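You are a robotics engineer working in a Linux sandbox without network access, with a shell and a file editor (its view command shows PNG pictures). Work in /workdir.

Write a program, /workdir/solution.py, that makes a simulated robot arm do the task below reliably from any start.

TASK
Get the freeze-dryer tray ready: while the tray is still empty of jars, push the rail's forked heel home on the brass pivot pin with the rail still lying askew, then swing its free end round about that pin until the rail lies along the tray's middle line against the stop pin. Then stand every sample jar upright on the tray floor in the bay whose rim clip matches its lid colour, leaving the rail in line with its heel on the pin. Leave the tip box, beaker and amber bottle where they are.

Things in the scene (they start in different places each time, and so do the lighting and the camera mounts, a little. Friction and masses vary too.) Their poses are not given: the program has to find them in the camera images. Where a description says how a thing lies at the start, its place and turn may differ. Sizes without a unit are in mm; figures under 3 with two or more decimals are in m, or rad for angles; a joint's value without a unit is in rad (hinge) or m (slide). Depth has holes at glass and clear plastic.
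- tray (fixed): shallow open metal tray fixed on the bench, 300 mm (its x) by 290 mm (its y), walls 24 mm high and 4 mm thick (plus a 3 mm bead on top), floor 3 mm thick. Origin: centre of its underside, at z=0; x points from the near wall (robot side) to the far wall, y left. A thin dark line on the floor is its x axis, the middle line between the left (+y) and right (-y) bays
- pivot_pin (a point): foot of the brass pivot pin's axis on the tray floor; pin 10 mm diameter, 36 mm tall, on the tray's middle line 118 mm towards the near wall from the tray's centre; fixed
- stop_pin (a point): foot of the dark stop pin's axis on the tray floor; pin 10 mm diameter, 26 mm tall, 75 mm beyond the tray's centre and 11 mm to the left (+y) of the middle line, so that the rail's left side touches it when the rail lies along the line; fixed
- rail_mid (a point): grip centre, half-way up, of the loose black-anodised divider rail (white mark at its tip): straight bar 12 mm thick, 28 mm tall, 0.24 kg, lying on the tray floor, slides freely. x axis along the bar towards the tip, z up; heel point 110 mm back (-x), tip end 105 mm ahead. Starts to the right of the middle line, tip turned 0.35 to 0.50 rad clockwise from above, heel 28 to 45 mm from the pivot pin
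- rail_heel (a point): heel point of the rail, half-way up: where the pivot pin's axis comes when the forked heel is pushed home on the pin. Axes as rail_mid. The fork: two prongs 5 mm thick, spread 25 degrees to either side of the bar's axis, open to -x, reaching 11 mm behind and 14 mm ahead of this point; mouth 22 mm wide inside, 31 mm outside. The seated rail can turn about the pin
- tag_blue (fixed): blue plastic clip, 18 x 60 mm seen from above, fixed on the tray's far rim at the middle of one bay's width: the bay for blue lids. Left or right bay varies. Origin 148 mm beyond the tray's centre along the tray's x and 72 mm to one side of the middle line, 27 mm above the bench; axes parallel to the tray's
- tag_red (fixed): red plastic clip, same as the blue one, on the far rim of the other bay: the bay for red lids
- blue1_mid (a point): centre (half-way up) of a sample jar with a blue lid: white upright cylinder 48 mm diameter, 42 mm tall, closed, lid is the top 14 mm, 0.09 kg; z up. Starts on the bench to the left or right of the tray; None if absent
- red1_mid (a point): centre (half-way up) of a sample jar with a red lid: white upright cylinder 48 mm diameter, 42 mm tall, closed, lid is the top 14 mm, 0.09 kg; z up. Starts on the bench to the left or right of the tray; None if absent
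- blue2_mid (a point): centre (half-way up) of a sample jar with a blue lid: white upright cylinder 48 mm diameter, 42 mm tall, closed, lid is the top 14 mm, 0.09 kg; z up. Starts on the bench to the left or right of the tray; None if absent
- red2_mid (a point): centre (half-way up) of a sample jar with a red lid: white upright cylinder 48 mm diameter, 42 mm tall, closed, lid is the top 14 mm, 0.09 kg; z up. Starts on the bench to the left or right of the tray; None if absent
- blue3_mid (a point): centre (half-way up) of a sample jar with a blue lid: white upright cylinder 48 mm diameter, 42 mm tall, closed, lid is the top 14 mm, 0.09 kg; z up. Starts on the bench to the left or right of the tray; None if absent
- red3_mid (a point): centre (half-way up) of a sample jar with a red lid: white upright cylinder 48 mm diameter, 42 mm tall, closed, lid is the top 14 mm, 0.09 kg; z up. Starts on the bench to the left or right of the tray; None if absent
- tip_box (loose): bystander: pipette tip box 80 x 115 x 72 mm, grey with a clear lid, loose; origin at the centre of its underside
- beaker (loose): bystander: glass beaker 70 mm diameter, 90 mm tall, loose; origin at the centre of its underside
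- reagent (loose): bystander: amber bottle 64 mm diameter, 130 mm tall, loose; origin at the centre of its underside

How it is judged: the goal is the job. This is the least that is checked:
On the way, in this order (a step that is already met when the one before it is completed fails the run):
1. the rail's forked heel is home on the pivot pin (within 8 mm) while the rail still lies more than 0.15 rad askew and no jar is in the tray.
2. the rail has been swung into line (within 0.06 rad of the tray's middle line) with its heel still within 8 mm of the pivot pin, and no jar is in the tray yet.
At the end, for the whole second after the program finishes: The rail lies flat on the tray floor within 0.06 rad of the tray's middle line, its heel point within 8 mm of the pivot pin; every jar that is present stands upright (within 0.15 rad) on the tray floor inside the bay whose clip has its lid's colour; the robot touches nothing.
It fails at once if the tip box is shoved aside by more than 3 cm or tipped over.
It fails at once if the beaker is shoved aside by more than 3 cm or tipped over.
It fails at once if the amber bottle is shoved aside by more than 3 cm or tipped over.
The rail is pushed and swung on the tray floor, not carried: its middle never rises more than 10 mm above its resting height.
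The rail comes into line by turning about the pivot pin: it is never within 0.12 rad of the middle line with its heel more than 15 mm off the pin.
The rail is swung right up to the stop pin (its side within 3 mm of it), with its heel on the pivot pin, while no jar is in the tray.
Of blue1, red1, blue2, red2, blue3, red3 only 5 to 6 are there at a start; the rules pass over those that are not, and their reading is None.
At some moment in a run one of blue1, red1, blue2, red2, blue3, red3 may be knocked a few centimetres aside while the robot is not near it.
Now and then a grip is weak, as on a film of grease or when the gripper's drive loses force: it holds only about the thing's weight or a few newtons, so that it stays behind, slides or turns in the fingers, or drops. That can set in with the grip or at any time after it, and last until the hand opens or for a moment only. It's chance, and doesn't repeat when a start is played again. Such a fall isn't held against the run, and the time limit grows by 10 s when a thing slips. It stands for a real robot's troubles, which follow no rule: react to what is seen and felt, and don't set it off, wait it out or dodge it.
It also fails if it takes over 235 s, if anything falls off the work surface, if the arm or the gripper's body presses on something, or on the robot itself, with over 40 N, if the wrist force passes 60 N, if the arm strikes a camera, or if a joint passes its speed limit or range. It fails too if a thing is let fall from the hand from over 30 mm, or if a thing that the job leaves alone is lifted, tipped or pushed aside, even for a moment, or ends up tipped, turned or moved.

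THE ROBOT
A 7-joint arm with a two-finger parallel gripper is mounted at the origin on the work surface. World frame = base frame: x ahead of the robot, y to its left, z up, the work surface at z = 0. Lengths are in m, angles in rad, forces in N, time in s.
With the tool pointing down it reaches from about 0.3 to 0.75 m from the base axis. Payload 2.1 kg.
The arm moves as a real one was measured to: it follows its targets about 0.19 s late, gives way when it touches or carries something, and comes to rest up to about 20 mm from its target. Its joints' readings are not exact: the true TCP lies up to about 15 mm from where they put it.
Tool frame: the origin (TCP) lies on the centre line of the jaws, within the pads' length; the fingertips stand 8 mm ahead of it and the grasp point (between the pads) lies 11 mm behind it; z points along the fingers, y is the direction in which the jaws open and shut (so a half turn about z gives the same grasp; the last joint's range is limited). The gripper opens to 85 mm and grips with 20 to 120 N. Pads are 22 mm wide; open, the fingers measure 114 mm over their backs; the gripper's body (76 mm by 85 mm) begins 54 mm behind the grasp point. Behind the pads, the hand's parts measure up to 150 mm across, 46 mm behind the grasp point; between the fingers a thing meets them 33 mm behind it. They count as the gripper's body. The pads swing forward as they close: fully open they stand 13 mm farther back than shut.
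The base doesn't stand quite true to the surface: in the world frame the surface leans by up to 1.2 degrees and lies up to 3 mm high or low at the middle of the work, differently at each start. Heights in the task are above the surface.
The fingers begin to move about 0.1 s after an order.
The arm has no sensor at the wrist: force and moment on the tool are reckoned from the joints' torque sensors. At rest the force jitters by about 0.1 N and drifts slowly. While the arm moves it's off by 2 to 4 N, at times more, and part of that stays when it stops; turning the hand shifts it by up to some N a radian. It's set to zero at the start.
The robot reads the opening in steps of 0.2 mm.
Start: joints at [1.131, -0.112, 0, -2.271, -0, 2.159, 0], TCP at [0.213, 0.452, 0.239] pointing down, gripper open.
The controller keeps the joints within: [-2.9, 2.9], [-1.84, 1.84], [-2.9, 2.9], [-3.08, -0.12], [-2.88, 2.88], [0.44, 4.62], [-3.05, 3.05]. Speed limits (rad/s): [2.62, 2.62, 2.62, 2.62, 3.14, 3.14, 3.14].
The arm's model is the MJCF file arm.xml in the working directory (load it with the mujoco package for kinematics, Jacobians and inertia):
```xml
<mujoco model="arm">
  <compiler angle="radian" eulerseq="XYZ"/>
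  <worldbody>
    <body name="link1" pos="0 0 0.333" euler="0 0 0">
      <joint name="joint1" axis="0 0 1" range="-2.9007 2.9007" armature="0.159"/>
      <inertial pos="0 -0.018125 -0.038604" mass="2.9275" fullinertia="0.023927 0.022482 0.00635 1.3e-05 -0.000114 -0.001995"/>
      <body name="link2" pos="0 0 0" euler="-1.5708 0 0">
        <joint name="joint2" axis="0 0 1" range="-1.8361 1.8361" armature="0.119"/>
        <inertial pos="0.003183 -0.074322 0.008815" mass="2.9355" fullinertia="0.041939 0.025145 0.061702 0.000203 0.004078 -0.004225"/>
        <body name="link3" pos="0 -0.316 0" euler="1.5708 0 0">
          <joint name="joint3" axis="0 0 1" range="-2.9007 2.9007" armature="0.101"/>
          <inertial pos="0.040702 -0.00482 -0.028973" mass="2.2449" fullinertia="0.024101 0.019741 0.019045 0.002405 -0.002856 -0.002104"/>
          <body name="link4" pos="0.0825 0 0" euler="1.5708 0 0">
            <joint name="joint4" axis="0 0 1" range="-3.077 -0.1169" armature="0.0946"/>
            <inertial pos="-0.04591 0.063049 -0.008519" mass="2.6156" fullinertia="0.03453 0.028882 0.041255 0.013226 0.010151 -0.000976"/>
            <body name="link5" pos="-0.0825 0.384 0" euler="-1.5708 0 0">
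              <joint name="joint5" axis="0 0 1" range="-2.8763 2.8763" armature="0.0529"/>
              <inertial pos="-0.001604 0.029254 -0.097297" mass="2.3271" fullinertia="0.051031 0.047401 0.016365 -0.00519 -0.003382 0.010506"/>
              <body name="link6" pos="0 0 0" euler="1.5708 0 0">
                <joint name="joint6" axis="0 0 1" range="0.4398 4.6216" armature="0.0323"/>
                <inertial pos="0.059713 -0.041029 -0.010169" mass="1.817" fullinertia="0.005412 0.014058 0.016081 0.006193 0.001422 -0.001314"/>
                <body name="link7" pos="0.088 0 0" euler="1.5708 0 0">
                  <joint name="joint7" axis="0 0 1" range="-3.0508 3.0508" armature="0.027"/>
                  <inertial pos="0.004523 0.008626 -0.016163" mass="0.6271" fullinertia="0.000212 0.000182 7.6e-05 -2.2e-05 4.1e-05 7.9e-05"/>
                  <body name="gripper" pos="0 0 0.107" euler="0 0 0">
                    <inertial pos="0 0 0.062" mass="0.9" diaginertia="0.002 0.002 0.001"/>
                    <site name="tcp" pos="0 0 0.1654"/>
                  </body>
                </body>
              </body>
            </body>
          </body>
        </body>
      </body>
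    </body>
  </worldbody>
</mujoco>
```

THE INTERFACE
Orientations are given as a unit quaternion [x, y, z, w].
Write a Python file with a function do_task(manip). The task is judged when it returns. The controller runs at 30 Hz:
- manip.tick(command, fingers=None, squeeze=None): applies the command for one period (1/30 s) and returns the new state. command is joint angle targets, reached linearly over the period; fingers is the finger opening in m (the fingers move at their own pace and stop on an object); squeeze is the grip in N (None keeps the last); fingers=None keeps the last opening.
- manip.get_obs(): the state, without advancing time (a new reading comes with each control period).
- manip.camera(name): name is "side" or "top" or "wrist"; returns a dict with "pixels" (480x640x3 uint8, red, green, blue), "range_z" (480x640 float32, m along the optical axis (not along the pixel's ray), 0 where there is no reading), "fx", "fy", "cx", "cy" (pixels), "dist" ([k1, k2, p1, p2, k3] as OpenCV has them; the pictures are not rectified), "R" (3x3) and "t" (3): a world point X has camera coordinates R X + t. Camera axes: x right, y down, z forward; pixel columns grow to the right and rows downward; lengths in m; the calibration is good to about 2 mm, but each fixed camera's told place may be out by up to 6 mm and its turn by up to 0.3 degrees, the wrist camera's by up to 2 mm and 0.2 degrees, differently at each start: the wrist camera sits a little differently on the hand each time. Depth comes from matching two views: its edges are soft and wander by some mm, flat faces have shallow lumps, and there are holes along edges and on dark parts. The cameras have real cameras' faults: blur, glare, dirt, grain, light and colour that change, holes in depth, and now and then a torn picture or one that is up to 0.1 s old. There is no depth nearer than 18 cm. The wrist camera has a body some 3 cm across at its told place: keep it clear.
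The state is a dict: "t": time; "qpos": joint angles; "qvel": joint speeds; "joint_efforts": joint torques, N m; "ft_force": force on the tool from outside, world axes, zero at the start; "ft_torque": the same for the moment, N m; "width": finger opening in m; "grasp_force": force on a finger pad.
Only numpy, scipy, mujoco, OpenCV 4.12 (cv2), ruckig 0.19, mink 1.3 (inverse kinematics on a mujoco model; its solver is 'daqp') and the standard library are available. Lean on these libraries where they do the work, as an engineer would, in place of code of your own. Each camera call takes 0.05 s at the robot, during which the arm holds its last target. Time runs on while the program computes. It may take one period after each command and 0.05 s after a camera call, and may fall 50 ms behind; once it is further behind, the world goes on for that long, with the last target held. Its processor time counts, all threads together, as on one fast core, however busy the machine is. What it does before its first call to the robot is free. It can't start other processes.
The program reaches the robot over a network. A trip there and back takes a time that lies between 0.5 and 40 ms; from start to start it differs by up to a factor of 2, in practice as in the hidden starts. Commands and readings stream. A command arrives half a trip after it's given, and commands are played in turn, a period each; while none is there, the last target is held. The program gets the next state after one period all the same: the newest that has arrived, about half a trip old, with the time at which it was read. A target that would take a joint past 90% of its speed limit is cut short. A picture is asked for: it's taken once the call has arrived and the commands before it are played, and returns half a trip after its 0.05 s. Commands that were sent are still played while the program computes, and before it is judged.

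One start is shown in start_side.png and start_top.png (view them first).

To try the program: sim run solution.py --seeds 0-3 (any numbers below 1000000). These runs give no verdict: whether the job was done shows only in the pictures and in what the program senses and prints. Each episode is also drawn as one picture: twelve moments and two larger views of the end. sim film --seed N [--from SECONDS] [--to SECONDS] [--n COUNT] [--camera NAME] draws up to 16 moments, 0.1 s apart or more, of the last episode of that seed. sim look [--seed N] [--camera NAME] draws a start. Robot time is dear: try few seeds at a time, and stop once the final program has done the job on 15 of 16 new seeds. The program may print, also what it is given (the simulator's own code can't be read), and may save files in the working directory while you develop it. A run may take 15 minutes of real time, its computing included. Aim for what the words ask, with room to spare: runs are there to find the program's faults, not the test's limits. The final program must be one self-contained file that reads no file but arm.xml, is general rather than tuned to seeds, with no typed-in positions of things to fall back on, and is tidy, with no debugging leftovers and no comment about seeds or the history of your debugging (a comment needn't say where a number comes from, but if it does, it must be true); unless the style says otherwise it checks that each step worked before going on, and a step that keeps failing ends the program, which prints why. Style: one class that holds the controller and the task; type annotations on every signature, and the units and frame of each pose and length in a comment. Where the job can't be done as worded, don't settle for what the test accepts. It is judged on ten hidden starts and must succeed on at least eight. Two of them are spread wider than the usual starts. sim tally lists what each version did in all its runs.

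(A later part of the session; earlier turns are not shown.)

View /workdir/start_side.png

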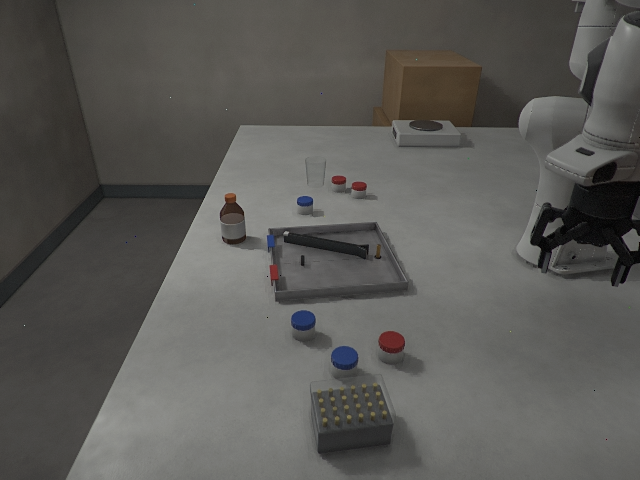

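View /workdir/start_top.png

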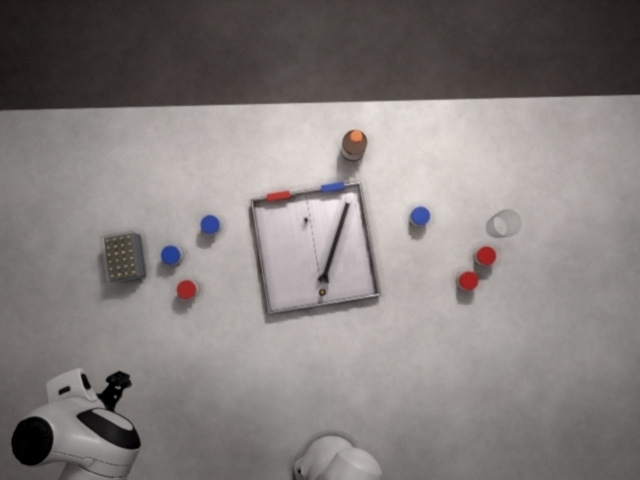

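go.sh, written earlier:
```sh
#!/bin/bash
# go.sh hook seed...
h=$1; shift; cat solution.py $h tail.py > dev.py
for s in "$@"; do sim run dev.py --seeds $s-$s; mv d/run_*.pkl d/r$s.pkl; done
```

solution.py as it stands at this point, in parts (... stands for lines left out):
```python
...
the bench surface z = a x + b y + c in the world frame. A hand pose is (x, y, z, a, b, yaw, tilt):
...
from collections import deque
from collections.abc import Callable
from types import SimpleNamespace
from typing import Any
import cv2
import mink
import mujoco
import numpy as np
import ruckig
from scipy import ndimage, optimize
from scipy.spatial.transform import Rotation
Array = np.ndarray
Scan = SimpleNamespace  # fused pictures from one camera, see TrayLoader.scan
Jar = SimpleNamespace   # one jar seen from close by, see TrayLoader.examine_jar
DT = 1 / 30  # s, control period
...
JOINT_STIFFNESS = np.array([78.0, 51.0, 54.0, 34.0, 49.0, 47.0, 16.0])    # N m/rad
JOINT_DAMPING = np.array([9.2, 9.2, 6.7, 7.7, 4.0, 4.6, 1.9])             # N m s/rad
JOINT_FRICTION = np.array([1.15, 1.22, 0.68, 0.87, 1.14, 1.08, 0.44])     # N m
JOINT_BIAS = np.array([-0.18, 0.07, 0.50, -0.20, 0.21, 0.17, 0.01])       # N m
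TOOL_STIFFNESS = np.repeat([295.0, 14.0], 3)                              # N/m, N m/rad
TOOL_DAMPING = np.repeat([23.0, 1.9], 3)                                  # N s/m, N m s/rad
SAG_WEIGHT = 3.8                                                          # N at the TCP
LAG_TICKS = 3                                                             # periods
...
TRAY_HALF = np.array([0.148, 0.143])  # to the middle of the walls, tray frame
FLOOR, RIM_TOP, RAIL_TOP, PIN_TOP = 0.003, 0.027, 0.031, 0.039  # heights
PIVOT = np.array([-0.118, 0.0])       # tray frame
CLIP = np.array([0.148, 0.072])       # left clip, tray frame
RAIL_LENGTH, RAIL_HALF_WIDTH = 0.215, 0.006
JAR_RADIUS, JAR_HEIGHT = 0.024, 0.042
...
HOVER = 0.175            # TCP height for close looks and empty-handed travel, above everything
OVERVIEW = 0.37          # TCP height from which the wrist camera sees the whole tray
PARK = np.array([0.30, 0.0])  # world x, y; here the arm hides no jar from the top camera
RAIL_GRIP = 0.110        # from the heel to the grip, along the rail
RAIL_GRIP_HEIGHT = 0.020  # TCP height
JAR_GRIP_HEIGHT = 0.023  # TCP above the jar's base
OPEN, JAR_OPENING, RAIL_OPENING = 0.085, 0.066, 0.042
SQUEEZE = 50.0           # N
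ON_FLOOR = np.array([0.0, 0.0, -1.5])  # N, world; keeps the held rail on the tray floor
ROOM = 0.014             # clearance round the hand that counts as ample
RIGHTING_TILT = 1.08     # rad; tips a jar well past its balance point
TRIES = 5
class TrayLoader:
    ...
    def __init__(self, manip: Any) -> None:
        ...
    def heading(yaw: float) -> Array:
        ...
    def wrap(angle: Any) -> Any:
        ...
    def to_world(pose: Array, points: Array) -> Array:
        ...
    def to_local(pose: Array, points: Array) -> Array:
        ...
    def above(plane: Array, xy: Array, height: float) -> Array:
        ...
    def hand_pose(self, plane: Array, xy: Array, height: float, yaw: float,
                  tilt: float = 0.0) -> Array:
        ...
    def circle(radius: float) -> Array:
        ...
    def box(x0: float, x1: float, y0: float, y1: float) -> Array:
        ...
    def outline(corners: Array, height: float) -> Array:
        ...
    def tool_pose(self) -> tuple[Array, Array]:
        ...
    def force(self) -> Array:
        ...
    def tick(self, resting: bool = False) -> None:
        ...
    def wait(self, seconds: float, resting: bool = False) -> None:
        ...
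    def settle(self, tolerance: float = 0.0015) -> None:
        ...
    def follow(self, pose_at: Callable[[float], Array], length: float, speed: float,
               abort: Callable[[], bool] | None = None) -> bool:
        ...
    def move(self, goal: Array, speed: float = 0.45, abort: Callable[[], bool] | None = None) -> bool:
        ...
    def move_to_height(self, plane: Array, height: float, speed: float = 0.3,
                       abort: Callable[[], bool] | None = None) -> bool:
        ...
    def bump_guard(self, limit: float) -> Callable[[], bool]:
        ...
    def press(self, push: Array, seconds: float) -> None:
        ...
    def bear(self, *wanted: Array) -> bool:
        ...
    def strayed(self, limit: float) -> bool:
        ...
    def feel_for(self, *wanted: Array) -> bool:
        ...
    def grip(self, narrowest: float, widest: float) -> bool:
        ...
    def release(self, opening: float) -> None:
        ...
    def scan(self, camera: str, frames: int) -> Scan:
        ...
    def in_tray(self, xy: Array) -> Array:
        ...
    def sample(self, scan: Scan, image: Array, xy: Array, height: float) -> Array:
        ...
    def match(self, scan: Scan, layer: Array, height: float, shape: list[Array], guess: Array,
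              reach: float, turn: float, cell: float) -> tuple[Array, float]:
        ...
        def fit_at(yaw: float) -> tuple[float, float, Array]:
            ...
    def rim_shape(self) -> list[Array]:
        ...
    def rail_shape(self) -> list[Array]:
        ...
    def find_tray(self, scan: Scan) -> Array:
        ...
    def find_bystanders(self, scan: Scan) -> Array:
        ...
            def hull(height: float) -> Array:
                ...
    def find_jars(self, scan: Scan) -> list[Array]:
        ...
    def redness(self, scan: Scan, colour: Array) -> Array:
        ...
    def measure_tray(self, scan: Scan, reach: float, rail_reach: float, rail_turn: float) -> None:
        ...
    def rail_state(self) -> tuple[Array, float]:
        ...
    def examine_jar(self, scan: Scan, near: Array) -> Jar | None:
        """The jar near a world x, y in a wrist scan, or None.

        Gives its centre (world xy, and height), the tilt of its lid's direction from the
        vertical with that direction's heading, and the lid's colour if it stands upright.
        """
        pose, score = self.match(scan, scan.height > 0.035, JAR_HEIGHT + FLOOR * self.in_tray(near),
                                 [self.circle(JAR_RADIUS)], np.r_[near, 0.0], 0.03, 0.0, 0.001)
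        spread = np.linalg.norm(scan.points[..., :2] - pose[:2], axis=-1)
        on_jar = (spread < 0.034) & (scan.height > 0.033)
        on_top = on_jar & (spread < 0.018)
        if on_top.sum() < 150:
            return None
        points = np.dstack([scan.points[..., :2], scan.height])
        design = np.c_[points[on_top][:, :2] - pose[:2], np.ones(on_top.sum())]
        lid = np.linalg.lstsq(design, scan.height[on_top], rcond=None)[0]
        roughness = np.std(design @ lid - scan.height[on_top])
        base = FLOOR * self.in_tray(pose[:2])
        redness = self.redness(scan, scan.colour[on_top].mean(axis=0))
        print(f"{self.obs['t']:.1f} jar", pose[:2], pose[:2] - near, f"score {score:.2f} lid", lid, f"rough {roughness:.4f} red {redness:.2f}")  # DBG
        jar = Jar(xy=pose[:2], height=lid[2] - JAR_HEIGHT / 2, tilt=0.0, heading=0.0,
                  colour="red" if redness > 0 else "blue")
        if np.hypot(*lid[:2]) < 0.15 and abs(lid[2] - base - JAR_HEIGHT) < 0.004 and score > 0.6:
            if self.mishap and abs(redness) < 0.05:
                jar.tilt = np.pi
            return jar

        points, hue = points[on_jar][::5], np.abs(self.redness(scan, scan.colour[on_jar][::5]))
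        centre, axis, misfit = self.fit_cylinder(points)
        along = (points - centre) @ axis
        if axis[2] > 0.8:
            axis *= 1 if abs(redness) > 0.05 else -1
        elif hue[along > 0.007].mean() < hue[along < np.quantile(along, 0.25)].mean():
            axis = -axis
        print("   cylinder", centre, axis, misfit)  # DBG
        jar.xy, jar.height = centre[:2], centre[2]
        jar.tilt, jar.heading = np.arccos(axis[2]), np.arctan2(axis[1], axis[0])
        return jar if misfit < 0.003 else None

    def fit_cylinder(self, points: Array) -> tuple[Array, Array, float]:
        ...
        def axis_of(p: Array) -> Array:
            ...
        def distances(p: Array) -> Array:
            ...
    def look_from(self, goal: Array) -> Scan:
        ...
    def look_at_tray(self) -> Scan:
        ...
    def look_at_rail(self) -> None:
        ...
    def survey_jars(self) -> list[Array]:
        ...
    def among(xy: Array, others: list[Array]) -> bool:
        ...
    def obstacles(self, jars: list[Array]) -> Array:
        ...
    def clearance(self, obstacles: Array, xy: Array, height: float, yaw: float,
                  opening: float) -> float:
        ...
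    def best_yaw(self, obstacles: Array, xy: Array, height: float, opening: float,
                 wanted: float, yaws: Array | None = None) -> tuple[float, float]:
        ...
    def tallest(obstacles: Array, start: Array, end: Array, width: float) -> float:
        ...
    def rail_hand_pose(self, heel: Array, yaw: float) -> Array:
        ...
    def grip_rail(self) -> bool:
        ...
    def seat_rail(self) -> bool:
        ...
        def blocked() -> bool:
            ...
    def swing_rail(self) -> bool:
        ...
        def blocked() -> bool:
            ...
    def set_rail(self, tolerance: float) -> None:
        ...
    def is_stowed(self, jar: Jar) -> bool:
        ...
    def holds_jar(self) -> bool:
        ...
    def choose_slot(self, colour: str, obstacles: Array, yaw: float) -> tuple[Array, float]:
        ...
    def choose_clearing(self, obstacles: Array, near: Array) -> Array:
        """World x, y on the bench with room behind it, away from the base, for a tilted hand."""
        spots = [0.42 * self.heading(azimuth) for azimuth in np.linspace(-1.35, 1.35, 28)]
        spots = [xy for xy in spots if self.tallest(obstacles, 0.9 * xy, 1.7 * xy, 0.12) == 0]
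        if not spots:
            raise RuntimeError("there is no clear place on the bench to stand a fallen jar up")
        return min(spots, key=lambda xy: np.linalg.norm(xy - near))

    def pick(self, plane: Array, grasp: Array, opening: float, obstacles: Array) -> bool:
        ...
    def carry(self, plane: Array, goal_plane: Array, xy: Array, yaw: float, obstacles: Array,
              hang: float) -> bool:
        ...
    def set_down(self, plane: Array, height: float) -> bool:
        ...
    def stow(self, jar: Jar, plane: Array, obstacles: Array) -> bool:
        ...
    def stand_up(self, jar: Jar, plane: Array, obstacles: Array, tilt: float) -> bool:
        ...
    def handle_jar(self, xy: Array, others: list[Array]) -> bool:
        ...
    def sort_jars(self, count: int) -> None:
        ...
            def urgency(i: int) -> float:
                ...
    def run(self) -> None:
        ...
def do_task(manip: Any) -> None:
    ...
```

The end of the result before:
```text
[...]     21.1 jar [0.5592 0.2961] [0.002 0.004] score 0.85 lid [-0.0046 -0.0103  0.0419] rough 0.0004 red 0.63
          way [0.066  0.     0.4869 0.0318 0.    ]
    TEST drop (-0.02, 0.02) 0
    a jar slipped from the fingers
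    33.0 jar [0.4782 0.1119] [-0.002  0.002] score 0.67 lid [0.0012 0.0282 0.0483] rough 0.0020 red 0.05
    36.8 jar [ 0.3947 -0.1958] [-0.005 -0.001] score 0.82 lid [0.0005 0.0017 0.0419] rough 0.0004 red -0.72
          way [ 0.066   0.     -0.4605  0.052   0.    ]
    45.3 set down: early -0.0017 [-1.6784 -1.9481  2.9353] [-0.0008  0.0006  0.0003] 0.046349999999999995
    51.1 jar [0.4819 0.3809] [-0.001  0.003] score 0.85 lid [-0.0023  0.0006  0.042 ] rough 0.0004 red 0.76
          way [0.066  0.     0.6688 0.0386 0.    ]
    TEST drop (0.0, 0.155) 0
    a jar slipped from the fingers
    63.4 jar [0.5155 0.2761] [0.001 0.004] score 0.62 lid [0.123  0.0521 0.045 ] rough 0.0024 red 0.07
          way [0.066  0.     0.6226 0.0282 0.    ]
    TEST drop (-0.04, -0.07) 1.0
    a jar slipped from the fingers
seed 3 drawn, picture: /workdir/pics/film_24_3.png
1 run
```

```bash
cd /workdir; python - <<'E'
s=open('solution.py').read()
a="        if np.hypot(*lid[:2]) < 0.15 and abs(lid[2] - base - JAR_HEIGHT) < 0.004 and score > 0.6:"
assert a in s
s=s.replace(a,"        if np.hypot(*lid[:2]) < 0.12 and abs(lid[2] - base - JAR_HEIGHT) < 0.004 and roughness < 0.0012:")
s=s.replace("0.9 * xy, 1.7 * xy, 0.12)","0.9 * xy, 1.7 * xy, 0.13)")
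open('solution.py','w').write(s)
E
(echo 'SPOTS=[((-.02,.02),0),((0.,.155),0)]'; cat hook2.py) > h.py
./go.sh h.py 3 | cut -c1-170 | grep -v -e hole -e survey
```

```text
seed 3: ran (158.01 s, 3.19 s of it while the program computed)
  peaks (forces smoothed over 0.04 s; joint_speed as a share of its limit): {'wrist_N': 10.73, 'joint_speed': 0.63}
  printed:
    top tray [0.5502 0.057  0.0072] 0.44254887104034424
    3.0 tray [ 0.5607  0.0495 -0.009 ] 0.6864197850227356 rail [ 0.4752  0.0386 -0.4675] 0.7646319270133972 pin [ 0.002  -0.0015] 0.40907254815101624 state (array([-0.031
    clips 0.44748452 -0.70145863
    5.0 tray [ 0.5592  0.054  -0.009 ] 0.37607935070991516 rail [ 0.4739  0.041  -0.4609] 0.8439716100692749 pin [-0.0005 -0.0015] 0.6797630190849304 state (array([-0.035
    10.9 seat: True [ 6.2661 -2.3967  0.3114] [-10.1086   5.0191  -1.1447] [ 0.0006  0.0032 -0.0006]
    14.0 stop: True [ 5.0534 -6.6214  1.2785] [-8.0919  8.8754 -2.2293] [-0.0008  0.002  -0.0001]
    16.8 tray [ 0.5592  0.0525 -0.009 ] 0.40696221590042114 rail [ 0.4397  0.0535 -0.009 ] 0.8379889130592346 pin [-0.001  0.   ] 0.7672703266143799 state (array([0.0005,
    21.1 jar [0.5595 0.296 ] [0.001 0.003] score 0.86 lid [-0.0045 -0.0089  0.0419] rough 0.0004 red 0.64
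          way [0.066  0.     0.4866 0.032  0.    ]
    TEST drop (-0.02, 0.02) 0
    a jar slipped from the fingers
    33.0 jar [0.4788 0.118 ] [-0.001  0.002] score 0.67 lid [-0.0235  0.032   0.0483] rough 0.0020 red 0.06
       cylinder [0.4784 0.1188 0.0261] [0.1496 0.988  0.0394] 0.0003083588280392846
          way [0.066  0.     4.5621 0.0163 1.08  ]
          way [ 0.066   0.     -0.1503  0.01    0.    ]
          way [0.058  0.     4.5621 0.0202 1.08  ]
          way [ 0.058   0.     -0.1503  0.014   0.    ]
    46.0 set down: early 0.0022 [0.1321 0.1372 5.5998] [ 0.0003 -0.0005  0.0042] 0.045675
    52.4 jar [ 0.3948 -0.1958] [-0.006 -0.001] score 0.82 lid [-0.0008  0.0011  0.0419] rough 0.0004 red -0.72
          way [ 0.066   0.     -0.4605  0.0515  0.    ]
    60.6 set down: early -0.0021 [-1.3715 -1.615   2.8302] [-0.0007  0.0011 -0.0001] 0.046349999999999995
    66.4 jar [0.4812 0.3814] [-0.002  0.004] score 0.85 lid [-0.0036 -0.0029  0.042 ] rough 0.0004 red 0.77
          way [0.066  0.     0.6702 0.0387 0.    ]
    TEST drop (0.0, 0.155) 0
    a jar slipped from the fingers
    78.7 jar [0.507  0.2835] [0.001 0.005] score 0.62 lid [0.0834 0.0516 0.045 ] rough 0.0023 red 0.07
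       cylinder [0.5082 0.2843 0.0229] [-0.1062  0.9935  0.04  ] 0.0003697738694900879
          way [0.066  0.     4.8188 0.0653 1.08  ]
          way [0.066  0.     0.1064 0.0333 0.    ]
          way [0.058  0.     4.8188 0.0655 1.08  ]
          way [0.058  0.     0.1064 0.0372 0.    ]
    91.1 set down: early 0.0053 [0.4086 0.2439 7.8367] [ 0.0003 -0.0008  0.0072] 0.045675
    98.2 jar [ 0.595  -0.2897] [-0.005 -0.006] score 0.84 lid [0.0034 0.0015 0.042 ] rough 0.0004 red -0.77
          way [0.066  0.     0.3323 0.0323 0.    ]
    105.6 set down: early -0.0022 [-0.2129 -0.2597  2.1468] [-0.0015 -0.0005 -0.0002] 0.046349999999999995
    111.2 jar [ 0.5338 -0.3495] [-0.008 -0.005] score 0.81 lid [0.0006 0.0002 0.0418] rough 0.0004 red -0.75
          way [ 0.066   0.     -0.5798  0.0469  0.    ]
    120.6 set down: early -0.0006 [-2.1455 -1.2692  2.9899] [-0.0012 -0.0002  0.0014] 0.046349999999999995
    126.0 jar [0.2527 0.3594] [-0.001  0.007] score 0.85 lid [-0.0044 -0.0042  0.0419] rough 0.0004 red 0.87
          way [0.066 0.    0.958 0.083 0.   ]
    134.2 set down: early -0.0012 [-1.3643 -0.9167  2.9306] [-0.0004 -0.0019  0.0008] 0.046349999999999995
    140.1 jar [0.0975 0.4255] [-0.005  0.01 ] score 0.87 lid [-0.0037 -0.0017  0.0419] rough 0.0004 red 0.89
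          way [0.066  0.     1.3455 1.     0.    ]
    148.7 set down: early -0.0003 [-1.053  -0.665   4.6328] [-0.0002 -0.0013  0.0017] 0.046349999999999995
    154.1 tray [ 0.5577  0.0495 -0.009 ] 0.5406232476234436 rail [ 0.4418  0.0502 -0.0178] 0.7790037393569946 pin [0.005 0.   ] 0.6636627912521362 state (array([0.0029, 0
    154.1 jar [ 0.6456 -0.0283] [-0.001 -0.006] score 0.85 lid [-0.0124  0.0122  0.0451] rough 0.0006 red -0.62
    154.1 jar [ 0.5784 -0.0437] [-0.002 -0.004] score 0.84 lid [ 0.0027 -0.0367  0.0447] rough 0.0005 red -0.64
    154.1 jar [ 0.5156 -0.0271] [ 0.001 -0.006] score 0.86 lid [-0.0095 -0.0038  0.0451] rough 0.0005 red -0.62
    154.1 jar [0.6499 0.1127] [ 0.002 -0.013] score 0.84 lid [-0.0089  0.0024  0.0447] rough 0.0006 red 0.47
    154.1 jar [0.5639 0.1165] [ 0.004 -0.01 ] score 0.75 lid [-0.0077 -0.0127  0.0452] rough 0.0005 red 0.63
    156.1 tray [ 0.5592  0.0525 -0.009 ] 0.42268431186676025 rail [ 0.4398  0.0532 -0.0079] 0.8435531854629517 pin [-0.001  0.   ] 0.739177405834198 state (array([0.0004,
    done: 5 jars in their bays, rail 0.001 rad off line, heel 0.5 mm off the pin
seed 3 drawn, picture: /workdir/pics/film_25_3.png
1 run
```

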